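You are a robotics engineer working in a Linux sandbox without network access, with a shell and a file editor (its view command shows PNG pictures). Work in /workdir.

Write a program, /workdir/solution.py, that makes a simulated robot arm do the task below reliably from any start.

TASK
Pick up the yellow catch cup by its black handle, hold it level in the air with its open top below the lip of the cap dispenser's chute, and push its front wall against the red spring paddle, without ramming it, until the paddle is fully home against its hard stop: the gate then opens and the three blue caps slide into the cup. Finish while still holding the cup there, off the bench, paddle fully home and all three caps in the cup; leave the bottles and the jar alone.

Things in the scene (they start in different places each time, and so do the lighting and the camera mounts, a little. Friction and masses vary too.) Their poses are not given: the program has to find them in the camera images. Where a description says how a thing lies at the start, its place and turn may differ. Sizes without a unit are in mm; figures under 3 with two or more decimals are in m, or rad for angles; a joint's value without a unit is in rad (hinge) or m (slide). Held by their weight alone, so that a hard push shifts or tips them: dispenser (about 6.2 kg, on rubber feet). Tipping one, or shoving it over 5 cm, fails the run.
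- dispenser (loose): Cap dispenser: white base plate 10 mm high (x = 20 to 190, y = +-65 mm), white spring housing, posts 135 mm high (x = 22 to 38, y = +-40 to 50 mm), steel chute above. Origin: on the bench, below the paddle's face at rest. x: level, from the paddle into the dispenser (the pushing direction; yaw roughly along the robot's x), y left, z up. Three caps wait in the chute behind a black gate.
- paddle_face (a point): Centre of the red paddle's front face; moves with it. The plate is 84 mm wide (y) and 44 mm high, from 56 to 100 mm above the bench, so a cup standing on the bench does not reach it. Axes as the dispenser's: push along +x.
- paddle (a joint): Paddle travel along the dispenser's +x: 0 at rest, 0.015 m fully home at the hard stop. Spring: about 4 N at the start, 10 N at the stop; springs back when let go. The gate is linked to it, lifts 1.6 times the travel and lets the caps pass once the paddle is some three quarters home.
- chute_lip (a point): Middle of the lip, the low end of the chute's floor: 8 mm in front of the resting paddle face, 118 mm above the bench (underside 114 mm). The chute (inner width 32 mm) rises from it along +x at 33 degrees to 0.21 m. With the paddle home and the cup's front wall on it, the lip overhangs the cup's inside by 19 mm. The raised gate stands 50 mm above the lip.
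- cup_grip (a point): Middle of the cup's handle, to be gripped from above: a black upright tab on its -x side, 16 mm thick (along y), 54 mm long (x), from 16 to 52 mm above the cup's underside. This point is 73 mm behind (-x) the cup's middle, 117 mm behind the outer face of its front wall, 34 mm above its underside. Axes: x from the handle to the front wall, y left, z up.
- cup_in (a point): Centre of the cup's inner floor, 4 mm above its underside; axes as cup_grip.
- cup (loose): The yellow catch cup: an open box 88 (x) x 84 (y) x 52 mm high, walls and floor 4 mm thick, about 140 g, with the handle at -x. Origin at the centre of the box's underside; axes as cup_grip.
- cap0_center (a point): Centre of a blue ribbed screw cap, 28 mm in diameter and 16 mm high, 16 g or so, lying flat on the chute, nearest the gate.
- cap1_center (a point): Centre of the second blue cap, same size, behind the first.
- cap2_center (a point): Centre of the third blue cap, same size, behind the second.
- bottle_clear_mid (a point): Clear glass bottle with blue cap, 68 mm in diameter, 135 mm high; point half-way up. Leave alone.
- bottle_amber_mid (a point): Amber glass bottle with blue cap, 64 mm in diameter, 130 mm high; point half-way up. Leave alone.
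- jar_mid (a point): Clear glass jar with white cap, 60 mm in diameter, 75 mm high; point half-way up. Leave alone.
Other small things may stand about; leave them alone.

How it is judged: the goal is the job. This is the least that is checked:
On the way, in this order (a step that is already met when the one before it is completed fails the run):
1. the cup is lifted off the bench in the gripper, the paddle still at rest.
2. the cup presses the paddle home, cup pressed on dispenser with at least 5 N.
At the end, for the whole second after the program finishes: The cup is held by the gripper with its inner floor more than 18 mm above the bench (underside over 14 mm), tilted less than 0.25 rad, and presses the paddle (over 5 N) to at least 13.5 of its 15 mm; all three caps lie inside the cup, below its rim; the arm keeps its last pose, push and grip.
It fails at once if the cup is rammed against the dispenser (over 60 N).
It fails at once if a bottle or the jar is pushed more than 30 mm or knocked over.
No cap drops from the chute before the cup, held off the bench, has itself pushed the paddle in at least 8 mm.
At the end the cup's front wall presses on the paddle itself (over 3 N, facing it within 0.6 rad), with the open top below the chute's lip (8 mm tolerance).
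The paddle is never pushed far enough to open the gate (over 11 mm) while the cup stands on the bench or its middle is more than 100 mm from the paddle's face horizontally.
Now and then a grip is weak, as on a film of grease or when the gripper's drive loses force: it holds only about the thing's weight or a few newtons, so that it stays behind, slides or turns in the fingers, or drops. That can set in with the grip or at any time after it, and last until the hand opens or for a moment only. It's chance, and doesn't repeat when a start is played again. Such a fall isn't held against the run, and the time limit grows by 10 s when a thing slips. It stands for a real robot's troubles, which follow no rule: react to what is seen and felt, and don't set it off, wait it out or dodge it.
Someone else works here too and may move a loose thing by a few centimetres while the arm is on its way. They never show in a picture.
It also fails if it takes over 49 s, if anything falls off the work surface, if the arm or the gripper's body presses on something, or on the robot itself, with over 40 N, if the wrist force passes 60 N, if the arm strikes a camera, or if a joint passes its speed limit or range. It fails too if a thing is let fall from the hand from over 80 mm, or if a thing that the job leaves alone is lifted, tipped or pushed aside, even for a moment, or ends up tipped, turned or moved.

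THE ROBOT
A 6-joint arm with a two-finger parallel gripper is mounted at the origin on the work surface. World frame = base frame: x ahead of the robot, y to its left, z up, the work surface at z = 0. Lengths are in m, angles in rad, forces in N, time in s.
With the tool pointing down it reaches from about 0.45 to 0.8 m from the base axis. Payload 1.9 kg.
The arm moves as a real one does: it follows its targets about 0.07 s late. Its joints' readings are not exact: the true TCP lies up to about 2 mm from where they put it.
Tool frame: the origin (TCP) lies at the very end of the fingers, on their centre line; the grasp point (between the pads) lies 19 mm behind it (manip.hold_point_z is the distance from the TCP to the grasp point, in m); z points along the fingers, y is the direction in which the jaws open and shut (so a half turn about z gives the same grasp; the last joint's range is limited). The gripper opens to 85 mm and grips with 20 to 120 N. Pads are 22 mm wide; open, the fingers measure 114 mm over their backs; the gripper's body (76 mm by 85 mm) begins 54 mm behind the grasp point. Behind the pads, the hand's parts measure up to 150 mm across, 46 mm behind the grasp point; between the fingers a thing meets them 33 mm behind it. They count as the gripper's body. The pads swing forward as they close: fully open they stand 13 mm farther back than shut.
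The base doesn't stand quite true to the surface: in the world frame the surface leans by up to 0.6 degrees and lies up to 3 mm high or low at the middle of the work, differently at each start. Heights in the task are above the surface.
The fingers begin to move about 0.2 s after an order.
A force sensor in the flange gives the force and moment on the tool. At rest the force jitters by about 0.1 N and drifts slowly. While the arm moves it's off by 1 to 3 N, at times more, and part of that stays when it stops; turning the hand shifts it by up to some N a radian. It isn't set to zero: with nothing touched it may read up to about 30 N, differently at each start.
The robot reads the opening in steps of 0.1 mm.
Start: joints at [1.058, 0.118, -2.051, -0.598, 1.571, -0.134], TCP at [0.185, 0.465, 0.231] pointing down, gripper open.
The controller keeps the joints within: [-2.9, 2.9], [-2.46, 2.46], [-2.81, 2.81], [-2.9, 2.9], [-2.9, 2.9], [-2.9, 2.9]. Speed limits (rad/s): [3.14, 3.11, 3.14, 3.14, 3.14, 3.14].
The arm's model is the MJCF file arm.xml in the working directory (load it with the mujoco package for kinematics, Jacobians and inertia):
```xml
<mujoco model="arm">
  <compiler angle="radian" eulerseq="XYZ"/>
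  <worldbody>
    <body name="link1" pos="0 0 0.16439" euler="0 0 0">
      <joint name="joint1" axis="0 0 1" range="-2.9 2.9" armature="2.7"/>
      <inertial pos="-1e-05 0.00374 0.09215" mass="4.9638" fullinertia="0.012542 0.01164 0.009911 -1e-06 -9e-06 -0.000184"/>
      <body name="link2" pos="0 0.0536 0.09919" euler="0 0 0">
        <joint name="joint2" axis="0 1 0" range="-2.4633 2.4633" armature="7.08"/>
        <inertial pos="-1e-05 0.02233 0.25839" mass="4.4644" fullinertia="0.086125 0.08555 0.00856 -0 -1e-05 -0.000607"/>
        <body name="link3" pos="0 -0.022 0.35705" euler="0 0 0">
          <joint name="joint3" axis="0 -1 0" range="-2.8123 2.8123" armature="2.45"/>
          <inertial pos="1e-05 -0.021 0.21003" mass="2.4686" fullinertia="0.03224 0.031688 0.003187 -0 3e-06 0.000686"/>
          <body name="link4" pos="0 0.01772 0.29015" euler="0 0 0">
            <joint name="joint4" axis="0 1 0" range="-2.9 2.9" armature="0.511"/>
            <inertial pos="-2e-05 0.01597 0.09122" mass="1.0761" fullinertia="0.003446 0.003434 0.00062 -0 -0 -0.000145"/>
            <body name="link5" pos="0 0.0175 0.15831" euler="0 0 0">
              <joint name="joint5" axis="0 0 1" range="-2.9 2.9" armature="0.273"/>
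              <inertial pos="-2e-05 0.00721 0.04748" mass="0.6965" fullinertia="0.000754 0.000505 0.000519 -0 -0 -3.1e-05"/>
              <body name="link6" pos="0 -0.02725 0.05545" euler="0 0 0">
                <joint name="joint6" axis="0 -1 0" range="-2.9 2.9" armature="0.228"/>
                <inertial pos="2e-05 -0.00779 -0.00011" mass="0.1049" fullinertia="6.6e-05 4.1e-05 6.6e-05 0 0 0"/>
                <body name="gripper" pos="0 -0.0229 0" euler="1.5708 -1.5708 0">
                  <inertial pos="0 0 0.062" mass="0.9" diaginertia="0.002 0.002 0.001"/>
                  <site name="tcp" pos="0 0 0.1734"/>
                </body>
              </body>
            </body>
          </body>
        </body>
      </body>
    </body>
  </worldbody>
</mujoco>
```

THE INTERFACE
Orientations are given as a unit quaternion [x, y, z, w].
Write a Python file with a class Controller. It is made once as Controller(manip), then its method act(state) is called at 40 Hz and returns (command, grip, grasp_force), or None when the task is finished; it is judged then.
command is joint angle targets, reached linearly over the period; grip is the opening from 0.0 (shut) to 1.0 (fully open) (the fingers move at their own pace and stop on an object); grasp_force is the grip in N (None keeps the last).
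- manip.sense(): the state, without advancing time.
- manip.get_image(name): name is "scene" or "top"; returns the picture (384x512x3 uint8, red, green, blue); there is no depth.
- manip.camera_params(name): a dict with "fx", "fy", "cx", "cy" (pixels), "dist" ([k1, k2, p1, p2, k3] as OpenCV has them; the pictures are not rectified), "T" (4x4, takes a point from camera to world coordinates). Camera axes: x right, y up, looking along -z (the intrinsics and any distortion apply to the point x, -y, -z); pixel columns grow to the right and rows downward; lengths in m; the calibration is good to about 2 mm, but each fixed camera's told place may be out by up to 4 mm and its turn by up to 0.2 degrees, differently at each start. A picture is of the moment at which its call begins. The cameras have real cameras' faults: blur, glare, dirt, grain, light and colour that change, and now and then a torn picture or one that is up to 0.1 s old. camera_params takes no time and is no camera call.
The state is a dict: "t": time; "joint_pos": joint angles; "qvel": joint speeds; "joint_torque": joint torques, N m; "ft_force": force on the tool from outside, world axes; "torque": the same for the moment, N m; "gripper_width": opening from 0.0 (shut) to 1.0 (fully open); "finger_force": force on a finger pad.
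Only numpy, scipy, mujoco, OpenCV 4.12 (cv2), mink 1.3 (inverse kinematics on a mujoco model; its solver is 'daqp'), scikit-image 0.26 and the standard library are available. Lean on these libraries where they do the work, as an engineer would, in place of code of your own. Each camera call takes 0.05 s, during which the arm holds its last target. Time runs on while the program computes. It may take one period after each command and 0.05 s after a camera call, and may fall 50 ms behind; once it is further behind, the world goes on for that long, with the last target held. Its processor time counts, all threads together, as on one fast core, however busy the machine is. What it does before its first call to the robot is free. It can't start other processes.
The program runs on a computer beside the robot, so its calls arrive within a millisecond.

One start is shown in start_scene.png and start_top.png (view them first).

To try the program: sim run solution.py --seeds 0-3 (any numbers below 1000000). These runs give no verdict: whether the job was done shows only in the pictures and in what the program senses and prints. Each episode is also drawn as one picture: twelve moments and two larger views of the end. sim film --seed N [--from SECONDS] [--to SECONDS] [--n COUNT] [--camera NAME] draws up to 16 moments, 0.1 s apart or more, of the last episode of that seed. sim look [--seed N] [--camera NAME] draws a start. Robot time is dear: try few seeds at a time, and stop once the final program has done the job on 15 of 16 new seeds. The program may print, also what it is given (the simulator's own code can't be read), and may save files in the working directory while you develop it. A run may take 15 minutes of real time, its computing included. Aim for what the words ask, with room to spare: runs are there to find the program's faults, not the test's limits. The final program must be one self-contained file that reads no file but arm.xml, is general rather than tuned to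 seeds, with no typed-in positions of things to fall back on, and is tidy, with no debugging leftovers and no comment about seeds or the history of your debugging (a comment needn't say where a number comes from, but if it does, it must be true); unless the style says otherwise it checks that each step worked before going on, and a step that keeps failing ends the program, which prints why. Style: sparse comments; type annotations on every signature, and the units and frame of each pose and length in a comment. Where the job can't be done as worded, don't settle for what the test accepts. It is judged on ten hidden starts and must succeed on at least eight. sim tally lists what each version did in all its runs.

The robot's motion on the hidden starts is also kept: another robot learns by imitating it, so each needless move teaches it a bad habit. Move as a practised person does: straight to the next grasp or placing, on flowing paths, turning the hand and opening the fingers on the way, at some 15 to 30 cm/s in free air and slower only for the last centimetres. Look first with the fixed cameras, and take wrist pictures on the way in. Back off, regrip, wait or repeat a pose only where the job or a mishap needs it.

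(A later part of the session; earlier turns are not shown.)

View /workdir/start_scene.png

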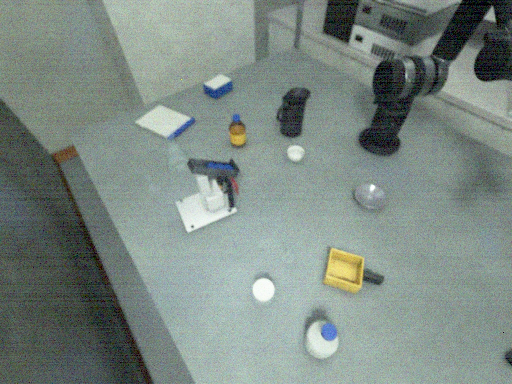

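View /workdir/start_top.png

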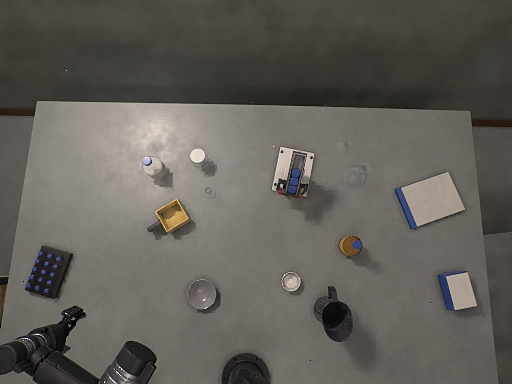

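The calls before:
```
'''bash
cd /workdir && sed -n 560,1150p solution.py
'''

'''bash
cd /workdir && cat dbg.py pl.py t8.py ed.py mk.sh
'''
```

```text
        return True

    def check_dispenser(self, view: View) -> None:
        if sight := self.sight_dispenser(view, self.dispenser):
            change = sight[0] - self.dispenser
            if np.linalg.norm(change[:2]) > 0.009 or abs(change[3]) > 0.07:
                raise Moved("the dispenser has moved")

    def chute_empty(self, top: View) -> bool:
        floor = segment(CAP_TOPS[0], CAP_TOPS[2], 9)
        return bool(np.sum(top.sample(top.blue, place(self.dispenser, floor)) > 0.12) < 2)


# Motion

class Arm:
    """Kinematics of the arm with its tool pointing down."""

    def __init__(self, hold_point: float) -> None:
        self.hold_point = hold_point  # m, TCP to grasp point
        self.model = mujoco.MjModel.from_xml_path("arm.xml")
        self.data = mujoco.MjData(self.model)
        self.configuration = mink.Configuration(self.model)
        self.task = mink.FrameTask("tcp", "site", position_cost=1.0, orientation_cost=0.3)
        self.limits = [mink.ConfigurationLimit(self.model, min_distance_from_limits=0.02)]

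    def hand(self, joints: Array, near: float = 0.0) -> Pose:
        """The hand's pose, with the one of its yaws a half turn apart that is near the given one."""
        self.data.qpos[:] = joints
        mujoco.mj_kinematics(self.model, self.data)
        axes = self.data.site_xmat[0].reshape(3, 3)
        yaw = near + wrap(np.arctan2(axes[1, 0], axes[0, 0]) - near, np.pi)
        return np.r_[self.data.site_xpos[0] - self.hold_point * axes[:, 2], yaw, 0.0]

    def joints(self, hand: Pose, seed: Array) -> Array:
        """Joint angles for a hand pose close to the seed's."""
        self.configuration.update(seed)
        yaw = self.configuration.get_transform_frame_to_world("tcp", "site").rotation().compute_yaw_radians()
        rotation = mink.SO3.from_rpy_radians(np.pi, 0.0, yaw + wrap(hand[3] - yaw, np.pi))
        self.task.set_target(mink.SE3.from_rotation_and_translation(rotation, hand[:3] - (0, 0, self.hold_point)))
        for _ in range(2):
            velocity = mink.solve_ik(self.configuration, [self.task], 1.0, "daqp", 1e-6, limits=self.limits)
            self.configuration.integrate_inplace(velocity, 1.0)
        return self.configuration.q

    def rods(self, joints: Array, opening: float) -> list[Rod]:
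        """The arm's rough shape, for a finger opening in m."""
        hand = self.hand(joints)
        links = self.data.xpos.copy()
        rods = [(links[i], links[i + 1], radius) for i, radius in ((2, 0.06), (3, 0.058), (4, 0.046), (5, 0.046))]
        rods.append((links[6] + (0, 0, 0.04), hand[:3] + (0, 0, 0.085), 0.045))
        finger = np.array([[0, opening / 2 + 0.005, -0.008], [0, opening / 2 + 0.012, 0.025],
                           [0, opening / 4 + 0.04, 0.07]])
        for side in (-1, 1):
            tip, pad, knuckle = place(hand, finger * (1, side, 1))
            rods += [(tip, pad, 0.014), (pad, knuckle, 0.022)]
        return rods


def wrist_turn(hand: Pose) -> Any:
    """The last joint's angle, up to half turns, at a hand pose or at stacked ones."""
    x, y = hand[..., 0], hand[..., 1]
    return np.arctan2(y, x) - np.arcsin(SHOULDER_OFFSET / np.hypot(x, y)) - hand[..., 3]


def wrist_angle(now: Pose, wrist: float, goal: Pose) -> Any:
    """The last joint's angle at a goal pose or at stacked ones, from its rough angle at the present pose."""
    return wrist + wrap(wrist_turn(now) - wrist, np.pi) + wrist_turn(goal) - wrist_turn(now)


def within_wrist(now: Pose, wrist: float, poses: Array) -> Array:
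    """The poses, turned back as far as the last joint's range demands."""
    angles = wrist_angle(now, wrist, poses)
    return poses + np.multiply.outer(angles - np.clip(angles, -WRIST_LIMIT, WRIST_LIMIT), (0, 0, 0, 1, 0))


def turns_to(now: Pose, goal: Pose, period: float) -> list[Pose]:
    """The goal with the three yaws, a period apart, that are nearest to the present one."""
    nearest = now[3] + wrap(goal[3] - now[3], period)
    return [np.r_[goal[:3], nearest + k * period, 0.0] for k in (0, -1, 1)]


def grasp_pose(now: Pose, wrist: float, cup: Pose, standoff: Pose) -> Pose:
    """The grasp that gets the cup to the paddle with the least turning.

    If neither half turn fits the wrist's range at both ends, it is a little askew and the fingers align the cup.
    """
    options = []
    for square in turns_to(now, cup, np.pi):
        grasp = within_wrist(now, wrist, square)
        skew, angle = grasp[3] - square[3], wrist_angle(now, wrist, grasp)
        held = cup + (0, 0, 0, skew, 0)
        options += [(100 * abs(skew) + 0.5 * abs(grasp[3] - now[3]) + abs(goal[3] - held[3]), grasp)
                    for goal in turns_to(held, standoff, 2 * np.pi)
                    if abs(wrist_angle(held, angle, goal)) < WRIST_LIMIT - 0.01]
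    return min(options, key=lambda option: option[0])[1]


def curve(controls: Any, count: int = 80) -> Array:
    """Poses along the B-spline of control poses, which may be stacked along leading axes."""
    controls = np.asarray(controls)
    size = controls.shape[-2]
    degree = min(3, size - 1)
    knots = np.r_[[0.0] * degree, np.linspace(0, 1, size - degree + 1), [1.0] * degree]
    return BSpline(knots, np.eye(size), degree)(np.linspace(0, 1, count)) @ controls


def distances(path: Array) -> Array:
    """Lengths (m) of the steps between poses, turning included."""
    return np.linalg.norm(np.diff(path[..., :4], axis=-2) * (1, 1, 1, TURN_RADIUS), axis=-1)


def gaps(poses: Array, boxes: Array, obstacles: Array) -> Array:
    """For each hand pose, the gap (m) of every box to its nearest obstacle, then the margin left on reach."""
    dx, dy = obstacles[:, 0] - poses[..., :1], obstacles[:, 1] - poses[..., 1:2]
    c, s = np.cos(poses[..., 3:4]), np.sin(poses[..., 3:4])
    ahead, left = c * dx + s * dy, np.abs(c * dy - s * dx)
    found = []
    for centre, length, width, underside in boxes:
        beside = np.hypot(np.maximum(np.abs(ahead - centre) - length, 0), np.maximum(left - width, 0))
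        found.append(np.maximum(beside - obstacles[:, 2], poses[..., 2:3] + underside - obstacles[:, 3]).min(axis=-1))
    radius = np.hypot(poses[..., 0], poses[..., 1])
    return np.stack(found + [np.minimum(radius - REACH[0], REACH[1] - radius)], axis=-1)


def intrusion(poses: Array, boxes: Array, obstacles: Array) -> Array:
    """How far (m) each hand pose comes inside the margin about the obstacles or the limits of reach."""
    return np.maximum(MARGIN - gaps(poses, boxes, obstacles), 0).sum(axis=-1)


def cheapest(paths: Array, boxes: Array, obstacles: Array) -> int:
    """Index of the shortest path among those that best keep clear."""
    depth = intrusion(paths, boxes, obstacles)[:, 1:]
    return int(np.argmin((distances(paths) * (1 + 3e4 * depth ** 2)).sum(axis=-1)))


def reach_path(start: Pose, goal: Pose, obstacles: Array) -> Array:
    """Hand poses that come down on the goal from above, or go straight if the fingers are about the handle."""
    span = goal - start
    ahead, left, up = local(goal, start[:3])
    if abs(ahead) < 0.03 and abs(left) < 0.015 and abs(span[3]) < 0.3 and up < 0.03:
        return curve([start, goal], 20)
    options = []
    lowest = 0.08 + min(0.03, np.hypot(ahead, left) / 4)  # m; the fingertips pass over the cup's rim
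    for height in (lowest, 0.15, 0.2, 0.25):
        top = max(height, start[2])
        leave = start + 0.1 * span if start[2] > height - 0.01 else at_height(start, top)
        options.append([start, (start + leave) / 2, leave, at_height(start + 0.7 * span, (2 * height + top) / 3),
                        at_height(goal, height), at_height(goal, goal[2] + 0.035), goal])
    paths = curve(options, 120)
    return paths[cheapest(paths, HAND_BOXES, obstacles)]


def carry_path(start: Pose, goals: list[Pose], obstacles: Array) -> Array:
    """Hand poses that lift the cup, turn it on the way and bring it level and head on into one of the goals."""
    def hand_poses(controls: Array, count: int) -> Array:
        poses = curve(controls, count)
        poses[..., :2] -= pivot * heading(poses[..., 3])
        return poses

    pivot = 0.04  # m, along the hand's x
    options = []
    for goal in goals:
        first, last = shifted(start, pivot), shifted(goal, pivot)
        entry = shifted(last, -0.024, up=0.003)
        span = entry - first
        length = np.linalg.norm(span[:2])
        across = heading(np.arctan2(span[1], span[0]) + np.pi / 2)
        close = length < 0.07 and abs(span[3]) < 0.4
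        shares = (0.3, 0.65, 1 - min(0.3, 0.025 / (length + 1e-6)))
        for height, turns, bow, skew in product((PUSH_HEIGHT,) if close else CARRY_HEIGHTS,
                                                ((0.3, 0.68, 0.95), (0.55, 0.95, 1.0), (0.1, 0.45, 0.9)),
                                                (0.0, -0.04, 0.04, -0.08, 0.08, -0.14, 0.14), (0.3, 1.0)):
            vias = np.array([[*(first[:2] + share * span[:2] + bow * part * across), height,
                              first[3] + turn * span[3], 0.0]
                             for share, turn, part in zip(shares, turns, (1.0, skew, 0.2 * skew))])
            # Abreast of the dispenser, the cup keeps at least as far in front of it as at the entry.
            ahead, left, _ = local(entry, vias[:, :3]).T
            back = np.maximum(ahead, 0) * np.interp(np.abs(left), (0.14, 0.24), (1.0, 0.0))
            vias[:, :2] -= np.outer(back, heading(entry[3]))
            if start[2] < height - 0.01:
                rise = [at_height(first, (start[2] + height) / 2), at_height(first, height)]
            else:
                rise = [first + share * (vias[0] - first) for share in (0.2, 0.5)]
            options.append([first, *rise, *vias, entry, shifted(last, -0.007), last])
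    options = np.array(options)
    return hand_poses(options[cheapest(hand_poses(options, 40), LOADED_BOXES, obstacles)], 150)


def free_spot(wish: Pose, obstacles: Array) -> Pose:
    """The hand's pose nearest to the wished one at which the cup can stand clear of the obstacles."""
    offsets = np.array(list(product(np.arange(-8, 9) * 0.012, repeat=2)))
    poses = wish + np.c_[offsets, np.zeros((len(offsets), 3))]
    radius = np.linalg.norm(place(poses, np.array([np.zeros(3), CUP_MIDDLE]))[..., :2], axis=-1).min(axis=-1)
    cramped = np.maximum(REACH[0] + 0.065 - radius, 0)
    return poses[np.argmin(np.linalg.norm(offsets, axis=1) + 2 * cramped
                           + 5 * intrusion(poses, LOADED_BOXES, obstacles))]


def wall_grip(now: Pose, wrist: float, cup: Pose, shift: Pose, obstacles: Array) -> Pose:
    """The hand's pose on the wall by which the cup is best slid through a shift (m, world)."""
    grips = [grip for x, y, z, yaw in WALL_GRIPS
             for grip in turns_to(now, shifted(cup, x, y, z) + (0, 0, 0, yaw, 0), np.pi)
             if abs(wrist_angle(now, wrist, grip)) < WRIST_LIMIT - 0.25]
    return min(grips, key=lambda grip: 0.005 * abs(grip[3] - now[3])
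               + intrusion(np.array([grip, grip + shift]), HAND_BOXES, obstacles).sum())


def timing(path: Array, limits: Any, end_speed: float = 0.0) -> Array:
    """Times (s) at the poses of a path that starts at rest, under speed limits (m/s) and bounded acceleration."""
    steps = np.maximum(distances(path), 1e-7)
    directions = np.diff(path[:, :3], axis=0) / steps[:, None]
    bends = np.linalg.norm(np.diff(directions, axis=0), axis=1) / steps[1:]
    speeds = np.minimum(limits, np.r_[0.0, np.sqrt(1.5 * ACCELERATION / (bends + 1e-6)), end_speed])
    for i in range(1, len(path)):
        speeds[i] = min(speeds[i], np.sqrt(speeds[i - 1] ** 2 + 2 * ACCELERATION * steps[i - 1]))
    for i in range(len(path) - 2, -1, -1):
        speeds[i] = min(speeds[i], np.sqrt(speeds[i + 1] ** 2 + 2 * ACCELERATION * steps[i]))
    return np.r_[0.0, np.cumsum(2 * steps / (speeds[1:] + speeds[:-1]))]


# The job

class Controller:
    def __init__(self, manip: Any) -> None:
        self.manip = manip
        self.arm = Arm(manip.hold_point_z)
        self.scene = Scene()
        self.state: dict[str, Any] = {}
        self.joints = np.zeros(6)  # rad, last target
        self.pose: Pose = np.zeros(5)  # where the hand is sent
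        self.coast: list[Pose] = []  # offsets from it, step by step, while a broken-off move dies away
        self.opening = STROKE  # m
        self.grip_force = GRIP_FORCE
        self.holding = False
        self.weak_steps = 0  # steps in a row with little force on the pads
        self.script = self.job()

    def act(self, state: dict[str, Any]) -> Command | None:
        self.state = state
        self.weak_steps = self.weak_steps + 1 if state["finger_force"] < 0.25 * GRIP_FORCE else 0
        try:
            return next(self.script, None)
        except (Failure, Mishap) as failure:
            print(f"Stopped at {state['t']:.1f} s: {failure}")
            return None

    def job(self) -> Steps:
        self.joints = np.array(self.state["joint_pos"])
        self.pose = self.arm.hand(self.joints)
        if not any(self.scene.survey(self.look("top"), self.look("scene")) for _ in range(ATTEMPTS)):
            raise Failure("the cup and the dispenser could not both be found")
        for _ in range(ATTEMPTS):
            try:
                if not self.holding:
                    yield from self.pick()
                yield from self.carry()
                rest = yield from self.press()
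                yield from self.collect(rest)
                print(f"Done at {self.state['t']:.1f} s: paddle home, chute empty, caps in the cup")
                return
            except Mishap as mishap:
                trouble = self.report(mishap)
                yield from self.recover(mishap)
        raise Failure(f"no success in {ATTEMPTS} attempts; last, {trouble}")

    def report(self, mishap: Mishap) -> str:
        print(f"At {self.state['t']:.1f} s: {mishap}")
        return str(mishap)

    # Sensing

    def hand(self) -> Pose:
        return self.arm.hand(self.state["joint_pos"], self.pose[3])

    def width(self) -> float:
        """The gap (m) between the pads."""
        return self.state["gripper_width"] * STROKE

    def push_force(self) -> float:
        """Force against the hand's x, sensor offset included."""
        return float(-self.state["ft_force"][:2] @ heading(self.pose[3]))

    def depth(self) -> float:
        """Place (m) of the cup's front wall along the dispenser's x."""
        return float(local(self.scene.dispenser, shifted(self.hand(), CUP_FRONT)[:3])[0])

    def look(self, name: str) -> View:
        self.state = self.manip.sense()
        joints, speeds = self.state["joint_pos"], self.state["qvel"]
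        rods = [rod for age in (0.0, 0.06) for rod in self.arm.rods(joints - speeds * age, self.width())]
        view = View(name, self.manip.get_image(name), self.manip.camera_params(name), rods)
        view.hide_bottles(self.scene.bottles)
        return view

    def droop(self, view: View) -> float:
        """The cup's pitch in the fingers, in the picture just taken."""
        hand = self.hand()
        before = self.arm.hand(self.state["joint_pos"] - 0.05 * self.state["qvel"], hand[3])
        return self.scene.droop(view, hand, (hand - before) / 0.05)

    def handle_between_pads(self) -> bool:
        return abs(self.width() - HANDLE_WIDTH) < 0.005

    def feel_grip(self) -> None:
        if not self.handle_between_pads():
            raise Slipped("the handle is not between the fingers")
        if self.weak_steps >= 2:
            raise Slipped("the grip has lost its force")

    def check_seating(self, view: View) -> None:
        if (pitch := self.droop(view)) > TILT_LIMIT:
            raise Unseated(f"the cup seems to have turned in the fingers by {pitch:.2f} rad")
        if self.scene.cup_missing(view, self.hand()):
            raise Unseated("the cup is not where the hand should hold it")

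    def well_seated(self) -> bool:
        """A second opinion on the grip, with the hand at rest."""
        try:
            self.feel_grip()
            self.check_seating(self.look("scene"))
        except Slipped:
            return False
        return True

    def watch_cup(self) -> None:
        if not self.scene.track_cup(self.look("scene")):
            self.scene.track_cup(self.look("top"))

    def watch_load(self) -> None:
        view = self.look("scene")
        self.check_seating(view)
        self.scene.check_dispenser(view)

    # Moving

    def command(self, pose: Pose) -> Command:
        self.pose = pose
        self.joints = self.arm.joints(pose + self.coast.pop(0) if self.coast else pose, self.joints)
        return self.joints, self.opening / STROKE, self.grip_force

    def wait(self, seconds: float) -> Steps:
        for _ in range(round(seconds / PERIOD)):
            yield self.command(self.pose)

    def follow(self, path: Array, times: Array, feel: Callable[[], None] | None = None,
               watch: Callable[[], None] | None = None, looks: Iterable[float] = (), grace: float = 0.3) -> Steps:
        """Run along hand poses, feeling at every step and watching at the given times.

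        A bump after the grace time stops the hand at once. On another mishap it coasts out along the
        path, under whatever move comes next.
        """
        def pose_at(time: float) -> Pose:
            return np.array([np.interp(time, times, column) for column in path.T])

        path = within_wrist(self.pose, self.joints[5], path)
        looks, clock, owed, usual = sorted(looks), 0.0, 0.0, self.state["ft_force"]
        while clock < times[-1]:
            # A picture holds the target for two periods: one is made up before it and one after.
            due = bool(looks) and clock >= looks[0]
            clock += PERIOD + owed + PERIOD * due
            owed = PERIOD * due
            yield self.command(pose_at(clock))
            force = self.state["ft_force"]
            if clock > grace and np.linalg.norm(force - usual) > BUMP_FORCE:
                self.pose, self.coast = self.hand(), []
                raise Blocked("the hand ran into something")
            usual = usual + (force - usual) * (0.05 if clock > grace else 1.0)
            try:
                if feel:
                    feel()
                if due:
                    looks.pop(0)
                    watch()
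            except Mishap:
                poses = [pose_at(time) for time in clock + np.cumsum(np.linspace(PERIOD, 0, 10))]
                self.coast = [pose - poses[-1] + earlier
                              for pose, earlier in zip_longest(poses, self.coast, fillvalue=0.0)]
                self.pose = poses[-1]
                raise

    def move(self, *poses: Pose, speed: float = TRAVEL_SPEED) -> Steps:
        """Go to the last hand pose, rounding the others, at up to that speed (m/s)."""
        path = curve([self.pose, *poses])
        yield from self.follow(path, timing(path, speed))

    # Steps

    def pick(self) -> Steps:
        trouble = "there is no room for the hand"
        for _ in range(ATTEMPTS):
            try:
                grasp = grasp_pose(self.pose, self.joints[5], self.scene.cup, self.scene.standoff())
                if gaps(grasp, HAND_BOXES, self.scene.obstacles()).min() < LEAST_GAP:
                    yield from self.make_room()
                    continue
                yield from self.reach(grasp)
                yield from self.close()
                return
            except Mishap as mishap:
                trouble = self.report(mishap)
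                if isinstance(mishap, Moved) and self.opening == OPENING:
                    continue
                missed = isinstance(mishap, Slipped) and not self.handle_between_pads()
                yield from self.release()
                if isinstance(mishap, Blocked):
                    yield from self.move(shifted(self.pose, up=0.04))
                yield from self.find_cup(None if missed else self.scene.cup[3])
        raise Failure(f"the handle could not be taken; last, {trouble}")

    def make_room(self) -> Steps:
        """Slide the cup over the bench by one of its walls, to where the hand fits about the handle."""
        cup, obstacles = self.scene.cup, self.scene.obstacles()
        shift = free_spot(cup, obstacles) - cup
        grip = wall_grip(self.pose, self.joints[5], cup, shift, obstacles)
        if gaps(np.array([grip, grip + shift]), HAND_BOXES, obstacles).min() < LEAST_GAP:
            raise Failure("there is no room for the hand at the cup's handle or its walls")
        yield from self.reach(grip)
        self.grip_force = LIGHT_GRIP
        yield from self.shut()
        if not 0.001 < self.width() < 0.009:
            raise Slipped("the cup's wall is not between the fingers")
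        yield from self.move(shifted(grip + shift, up=0.001), speed=0.15)
        yield from self.release()
        yield from self.find_cup(cup[3])

    def reach(self, goal: Pose) -> Steps:
        def close_on_arrival() -> None:
            if self.pose[2] < goal[2] + 0.01 and distances(np.array([self.pose, goal]))[0] < 0.011:
                self.opening = 0.0

        path = reach_path(self.pose, goal, self.scene.obstacles())
        times = timing(path, np.interp(path[:, 2], (0.04, 0.07, 0.13), (0.08, 0.11, TRAVEL_SPEED)))
        last = times[path[:, 2] > 0.105].max(initial=0.0)
        looks = [time for time in last - LOOK_INTERVAL * np.arange(3) if time > 0.3]
        self.opening, self.grip_force = OPENING, GRIP_FORCE
        yield from self.follow(path, times, close_on_arrival, self.watch_cup, looks)

    def shut(self) -> Steps:
        """Shut the fingers until they stop."""
        self.opening, widths = 0.0, [STROKE] * 2
        while len(widths) < 40 and not (widths[-1] < 0.03 and abs(widths[-1] - widths[-2]) < 0.0003):
            yield self.command(self.pose)
            widths.append(self.width())

    def close(self) -> Steps:
        """Shut the fingers on the handle, and use the time they take for a last look round."""
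        self.opening = 0.0
        self.scene.track_cup(self.look("scene"))
        yield self.command(self.pose)
        top = self.look("top")
        self.scene.track_bottles(top)
        try:
            self.scene.check_dispenser(top)
        except Moved as mishap:
            self.report(mishap)
            self.scene.locate_dispenser([top])
        yield from self.shut()
        self.feel_grip()
        self.pose[3] = self.scene.cup[3] + wrap(self.pose[3] - self.scene.cup[3], np.pi)
        self.holding = True

    def carry(self) -> Steps:
        goals = [goal for goal in turns_to(self.pose, self.scene.standoff(), 2 * np.pi)
                 if abs(wrist_angle(self.pose, self.joints[5], goal)) < WRIST_LIMIT + 0.02]
        if not goals:
            raise Slipped("the wrist cannot turn the cup to the paddle with this grasp")
        path = carry_path(self.pose, goals, self.scene.obstacles())
        times = timing(path, TRAVEL_SPEED, TOUCH_SPEED)
        looks = np.arange(0.4, times[-1] - 0.15, LOOK_INTERVAL)
        yield from self.follow(path, times, self.feel_grip, self.watch_load, looks)

    def press(self) -> Steps:
        """Push the paddle to its stop; returns the force reading from before the touch."""
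        while True:
            rest = yield from self.touch()
            start, speed, pushes = self.depth() - 0.001, TOUCH_SPEED, [TOUCH_FORCE]
            while TOUCH_FORCE / 2 < max(pushes[-2:]) and min(pushes[-2:]) < HOME_FORCE:
                travel = self.depth() - start
                if travel > PADDLE_TRAVEL + 0.007:
                    raise Slipped("the cup gave way before the paddle's stop")
                if travel > PADDLE_TRAVEL / 2:
                    self.scene.chute_full = False
                speed = max(speed - 0.006, 0.025 if travel < PADDLE_TRAVEL - 0.004 else 0.01)
                yield self.command(shifted(self.pose, speed * PERIOD))
                self.feel_grip()
                pushes.append(self.push_force() - rest)
            travel = self.depth() - start
            if pushes[-1] >= HOME_FORCE:
                if travel < PADDLE_TRAVEL - 0.007:
                    raise Blocked("the cup stopped short of the paddle's full travel")
                return rest
            # A push that ends at once was sensor noise; one that ends later is a slip.
            if travel > 0.004:
                raise Slipped("the push on the paddle was lost")

    def touch(self) -> Steps:
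        """Creep forward until the paddle pushes back; returns the force reading from before."""
        loads = []
        while self.depth() < 0.02:
            yield self.command(shifted(self.pose, TOUCH_SPEED * PERIOD))
            self.feel_grip()
            loads.append((self.push_force(), self.state["torque"][:2] @ heading(self.pose[3] + np.pi / 2)))
            # The first readings still carry the braking of the arm.
            if len(loads) > 7:
                rest = np.median(loads[3:-3][-11:], axis=0)
                if np.all(np.array(loads[-2:]) - rest > (TOUCH_FORCE, TOUCH_MOMENT)):
                    return float(rest[0])
            if len(loads) % 14 == 3:
                self.watch_load()
        raise Slipped("the paddle gave no push back")

    def hold(self, rest: float, seconds: float) -> Steps:
        """Keep a steady push on the paddle for that long, and longer if the push has to be restored."""
        start, pushes = self.depth(), []
        while len(pushes) < seconds / PERIOD or min(pushes[-4:]) < HOME_FORCE:
            if self.depth() - start > 0.004 or len(pushes) > 2.0 / PERIOD:
                raise Slipped("the cup gives way under the push")
            pushes.append(self.push_force() - rest)
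            advance = np.clip((HOLD_FORCE - pushes[-1]) * 1.4e-5, -1e-4, 2.5e-4)  # m
            yield self.command(shifted(self.pose, float(advance)))
            self.feel_grip()

    def collect(self, rest: float) -> Steps:
        """Keep the paddle on its stop until the chute is empty and the caps lie in the cup."""
        for _ in range(8):
            yield from self.hold(rest, 0.25)
            top = self.look("top")
            if self.scene.chute_empty(top):
                break
        else:
            raise Blocked("caps stay in the chute")
        side = self.look("scene")
        self.check_seating(side)
        yield from self.hold(rest, 0.15)
        inside = place(self.pose, CUP_BOX)
        if sum(np.sum(view.blue[view.mask(inside) > 0] > 0.08) for view in (top, side)) < 8:
            raise Failure("the chute is empty, but no caps show in the cup")

    # Putting things right

    def recover(self, mishap: Mishap) -> Steps:
        yield from self.wait(PERIOD * len(self.coast))
        gap = -self.depth()
        if gap < STANDOFF + 0.01 and abs(local(self.scene.dispenser, self.pose[:3])[1]) < 0.03:
            yield from self.move(shifted(self.pose, gap - STANDOFF - 0.015), speed=0.15)
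        elif isinstance(mishap, Blocked):
            yield from self.move(shifted(self.pose, -0.02, up=0.02), speed=0.15)
        if isinstance(mishap, Unseated) and self.well_seated():
            return
        if isinstance(mishap, Slipped):
            yield from self.regrip()
        elif not any(self.scene.locate_dispenser([self.look("top"), self.look("scene")]) for _ in range(3)):
            raise Failure("the dispenser is out of sight")

    def regrip(self) -> Steps:
        """Set the cup down, if it is still in the fingers, and find it again for a fresh grasp."""
        at_pick = np.linalg.norm(self.pose[:2] - self.scene.cup[:2]) < 0.03
        if self.handle_between_pads():
            yield from self.put_down(at_pick)
        yaw = self.pose[3] if at_pick or self.handle_between_pads() else None
        yield from self.release()
        yield from self.find_cup(yaw)

    def put_down(self, at_pick: bool) -> Steps:
        """Lower the cup in a light grip, which lets the bench turn it level again."""
        self.grip_force = LIGHT_GRIP
        if at_pick:
            spot = np.r_[self.scene.cup[:3], self.pose[3:]]
        else:
            # A drooping cup is laid down about its front bottom edge.
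            pitch = self.droop(self.look("scene"))
            edge = CUP_FRONT * np.cos(pitch) - GRIP_HEIGHT * np.sin(pitch)
            spot = free_spot(at_height(shifted(self.pose, edge - CUP_FRONT), GRIP_HEIGHT), self.scene.obstacles())
        above = at_height(spot, 0.7 * self.pose[2] + 0.3 * spot[2])
        path = curve([self.pose, (self.pose + above) / 2, above, spot])
        try:
            yield from self.follow(path, timing(path, np.interp(path[:, 2], (0.05, 0.08), (0.04, 0.12))), grace=0.0)
        except Blocked:
            return  # the bench has taken the cup

    def release(self) -> Steps:
        self.opening, self.holding = OPENING, False
        for _ in range(40):
            yield self.command(self.pose)
            if self.width() > OPENING - 0.01:
                break

    def find_cup(self, yaw: float | None) -> Steps:
        """Locate the cup anew, taking the hand out of the cameras' way only if it hides too much."""
        for attempt in range(ATTEMPTS):
```

```text


import pickle,time,os
_C=Controller
EV=[]
def _spy(cls,name,fmt):
    f=getattr(cls,name)
    def g(s,*a):
        t0=time.process_time(); r=f(s,*a); EV.append((NOW[0],name,fmt(s,a,r),round(time.process_time()-t0,3))); return r
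    setattr(cls,name,g)
NOW=[0]
_spy(Scene,'sight_cup',lambda s,a,r:(a[0].name,None if r is None else (np.round(r[0]-(middle_of(s.cup) if s.cup is not None else 0),3),round(r[1],2))))
_spy(Scene,'droop',lambda s,a,r:round(r,2))
_spy(Scene,'sight_dispenser',lambda s,a,r:(a[0].name,None if r is None else (np.round(r[0]-(s.dispenser if s.dispenser is not None else 0),3)[[0,1,3]],round(r[1],2))))
class Controller(_C):
    def __init__(s,m):
        super().__init__(m); s.log=[]; s.ims=[]; s.tag=None; s.marks=[]
    def look(s,n):
        gi=s.manip.get_image
        st=s.manip.sense(); NOW[0]=round(st['t'],2)
        class M:
            def sense(_): return st
            def camera_params(_,n): return m.camera_params(n)
            def get_image(_,n):
                im=gi(n); s.ims.append((n,st,im,s.pose.copy())); return im
        m=s.manip; s.manip=M()
        try: return super().look(n)
        finally: s.manip=m
    def collect(s,rest):
        s.marks.append(('stop',round(s.state['t'],2),'depth %.1f'%(s.depth()*1e3)))
        yield from super().collect(rest)
        s.marks.append(('F %.1f'%(s.push_force()-rest),'r %.3f'%np.hypot(*s.pose[:2])))
    def act(s,st):
        c=super().act(st)
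        if s.tag is None and s.scene.cup is not None:
            s.tag='%.2f_%.2f_%.2f'%(*s.scene.cup[:2],s.scene.dispenser[0]); print('tag',s.tag,'cup',s.scene.cup[[0,1,3]].round(3),'disp',s.scene.dispenser[[0,1,3]].round(3),'bottles',len(s.scene.bottles),'jars',len(s.scene.jars))
        s.log.append((st,s.pose.copy(),s.hand(),s.joints.copy()))
        if c is None:
            p=[e[2] for e in EV if e[1]=='droop' and e[2]]
            print(s.marks,'droops',p,'ffmin',min([l[0]['finger_force'] for l in s.log if l[2][2]>.05 and l[0]['gripper_width']<.25],default=0),'qmax',np.abs([l[3] for l in s.log]).max(0).round(2)[[2,3,5]])
            pickle.dump((s.log,s.ims,{n:s.manip.camera_params(n) for n in('top','scene')},vars(s.scene),EV),open(f'logs/{s.tag}.pkl','wb'))
        return c
import pickle,sys
from solution import *
np.set_printoptions(suppress=True,linewidth=200,precision=2)
L,ims,cams,S,EV=pickle.load(open(f'logs/{sys.argv[1]}.pkl','rb'))
a,b=map(float,sys.argv[2:4]); k=int(sys.argv[4]) if len(sys.argv)>4 else 1
F0=L[0][0]['ft_force'];M0=L[0][0]['torque']
for i,(st,p,h,q) in enumerate(L):
    if not a<=st['t']<=b or i%k: continue
    v=np.linalg.norm(h[:3]-L[i-1][2][:3])/max(st['t']-L[i-1][0]['t'],1e-3)
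    R=np.array([[np.cos(p[3]),np.sin(p[3]),0],[-np.sin(p[3]),np.cos(p[3]),0],[0,0,1]])
    print('%.3f'%st['t'],'v%.3f'%v,(local(S['dispenser'],h[:3])*1e3+(117,0,0)).round(1),'yaw%.2f'%h[3],'F',(R@(st['ft_force']-F0)).round(1),'M',R@(st['torque']-M0),'w%.1f ff%.0f'%(st['gripper_width']*85,st['finger_force']))
for e in EV:
    if a<=e[0]<=b: print(e)
import pickle,glob,os
from solution import *
arm=Arm(.0187);tiles=[]
for f in ['logs/0.59_0.21_0.55.pkl']:
    L,ims,cams,SS,EV=pickle.load(open(f,'rb'));S=Scene();vars(S).update(SS);print(S.cup_bias,S.dispenser_bias)
    for n,st,im,p in ims:
        if n!='scene' or not 6.3<st['t']<10.3: continue
        q,qv=st['joint_pos'],st['qvel']
        v=View(n,im,cams[n],arm.rods(q,.015)); v.hide_bottles(S.bottles); h=arm.hand(q,p[3])
        I=cv2.resize(im,None,fx=6,fy=6,interpolation=cv2.INTER_CUBIC)
        cv2.polylines(I,[np.int32((v.hull(place(h+np.r_[S.cup_bias[n][:2],0,0,0],CUP_BOX))+.5)*6-.5)],True,(255,0,0),1)
        o=cup_outline(v,shifted(h,.06,up=-.02)[:3],.1,S.dispenser)
        if o:
            for x in o.points: cv2.circle(I,np.int32((x+.5)*6).tolist(),2,(0,255,255),-1)
        tiles.append(cv2.getRectSubPix(I,(400,400),tuple(map(float,v.project(shifted(h,.06)[:3])*6)))[...,::-1])
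tiles=tiles[:7]
tiles.append(cv2.resize(cv2.imread('pics/film_59_205.png')[675+185:675+285,830:930],(400,400),interpolation=cv2.INTER_CUBIC))
tiles+=[tiles[0]*0]*(-len(tiles)%4)
cv2.imwrite('pics/z.png',np.vstack([np.hstack(tiles[r:r+4]) for r in range(0,len(tiles),4)]))
s=open('solution.py').read()
def rep(a,b):
    global s
    assert s.count(a)==1,(s.count(a),a)
    s=s.replace(a,b)
def between(a,b,new):
    global s
    i=s.index(a); j=s.index(b,i) if b else len(s); s=s[:i]+new+s[j:]
mk () 
{ 
    ( cat solution.py dbg.py;
    echo "PHASE,DELAY,LEN,GAP,SPOOF=$2";
    cat inj.py ) > inj_$1.py;
    sim run inj_$1.py --seeds $3 2>&1 | cut -c1-200
}
```

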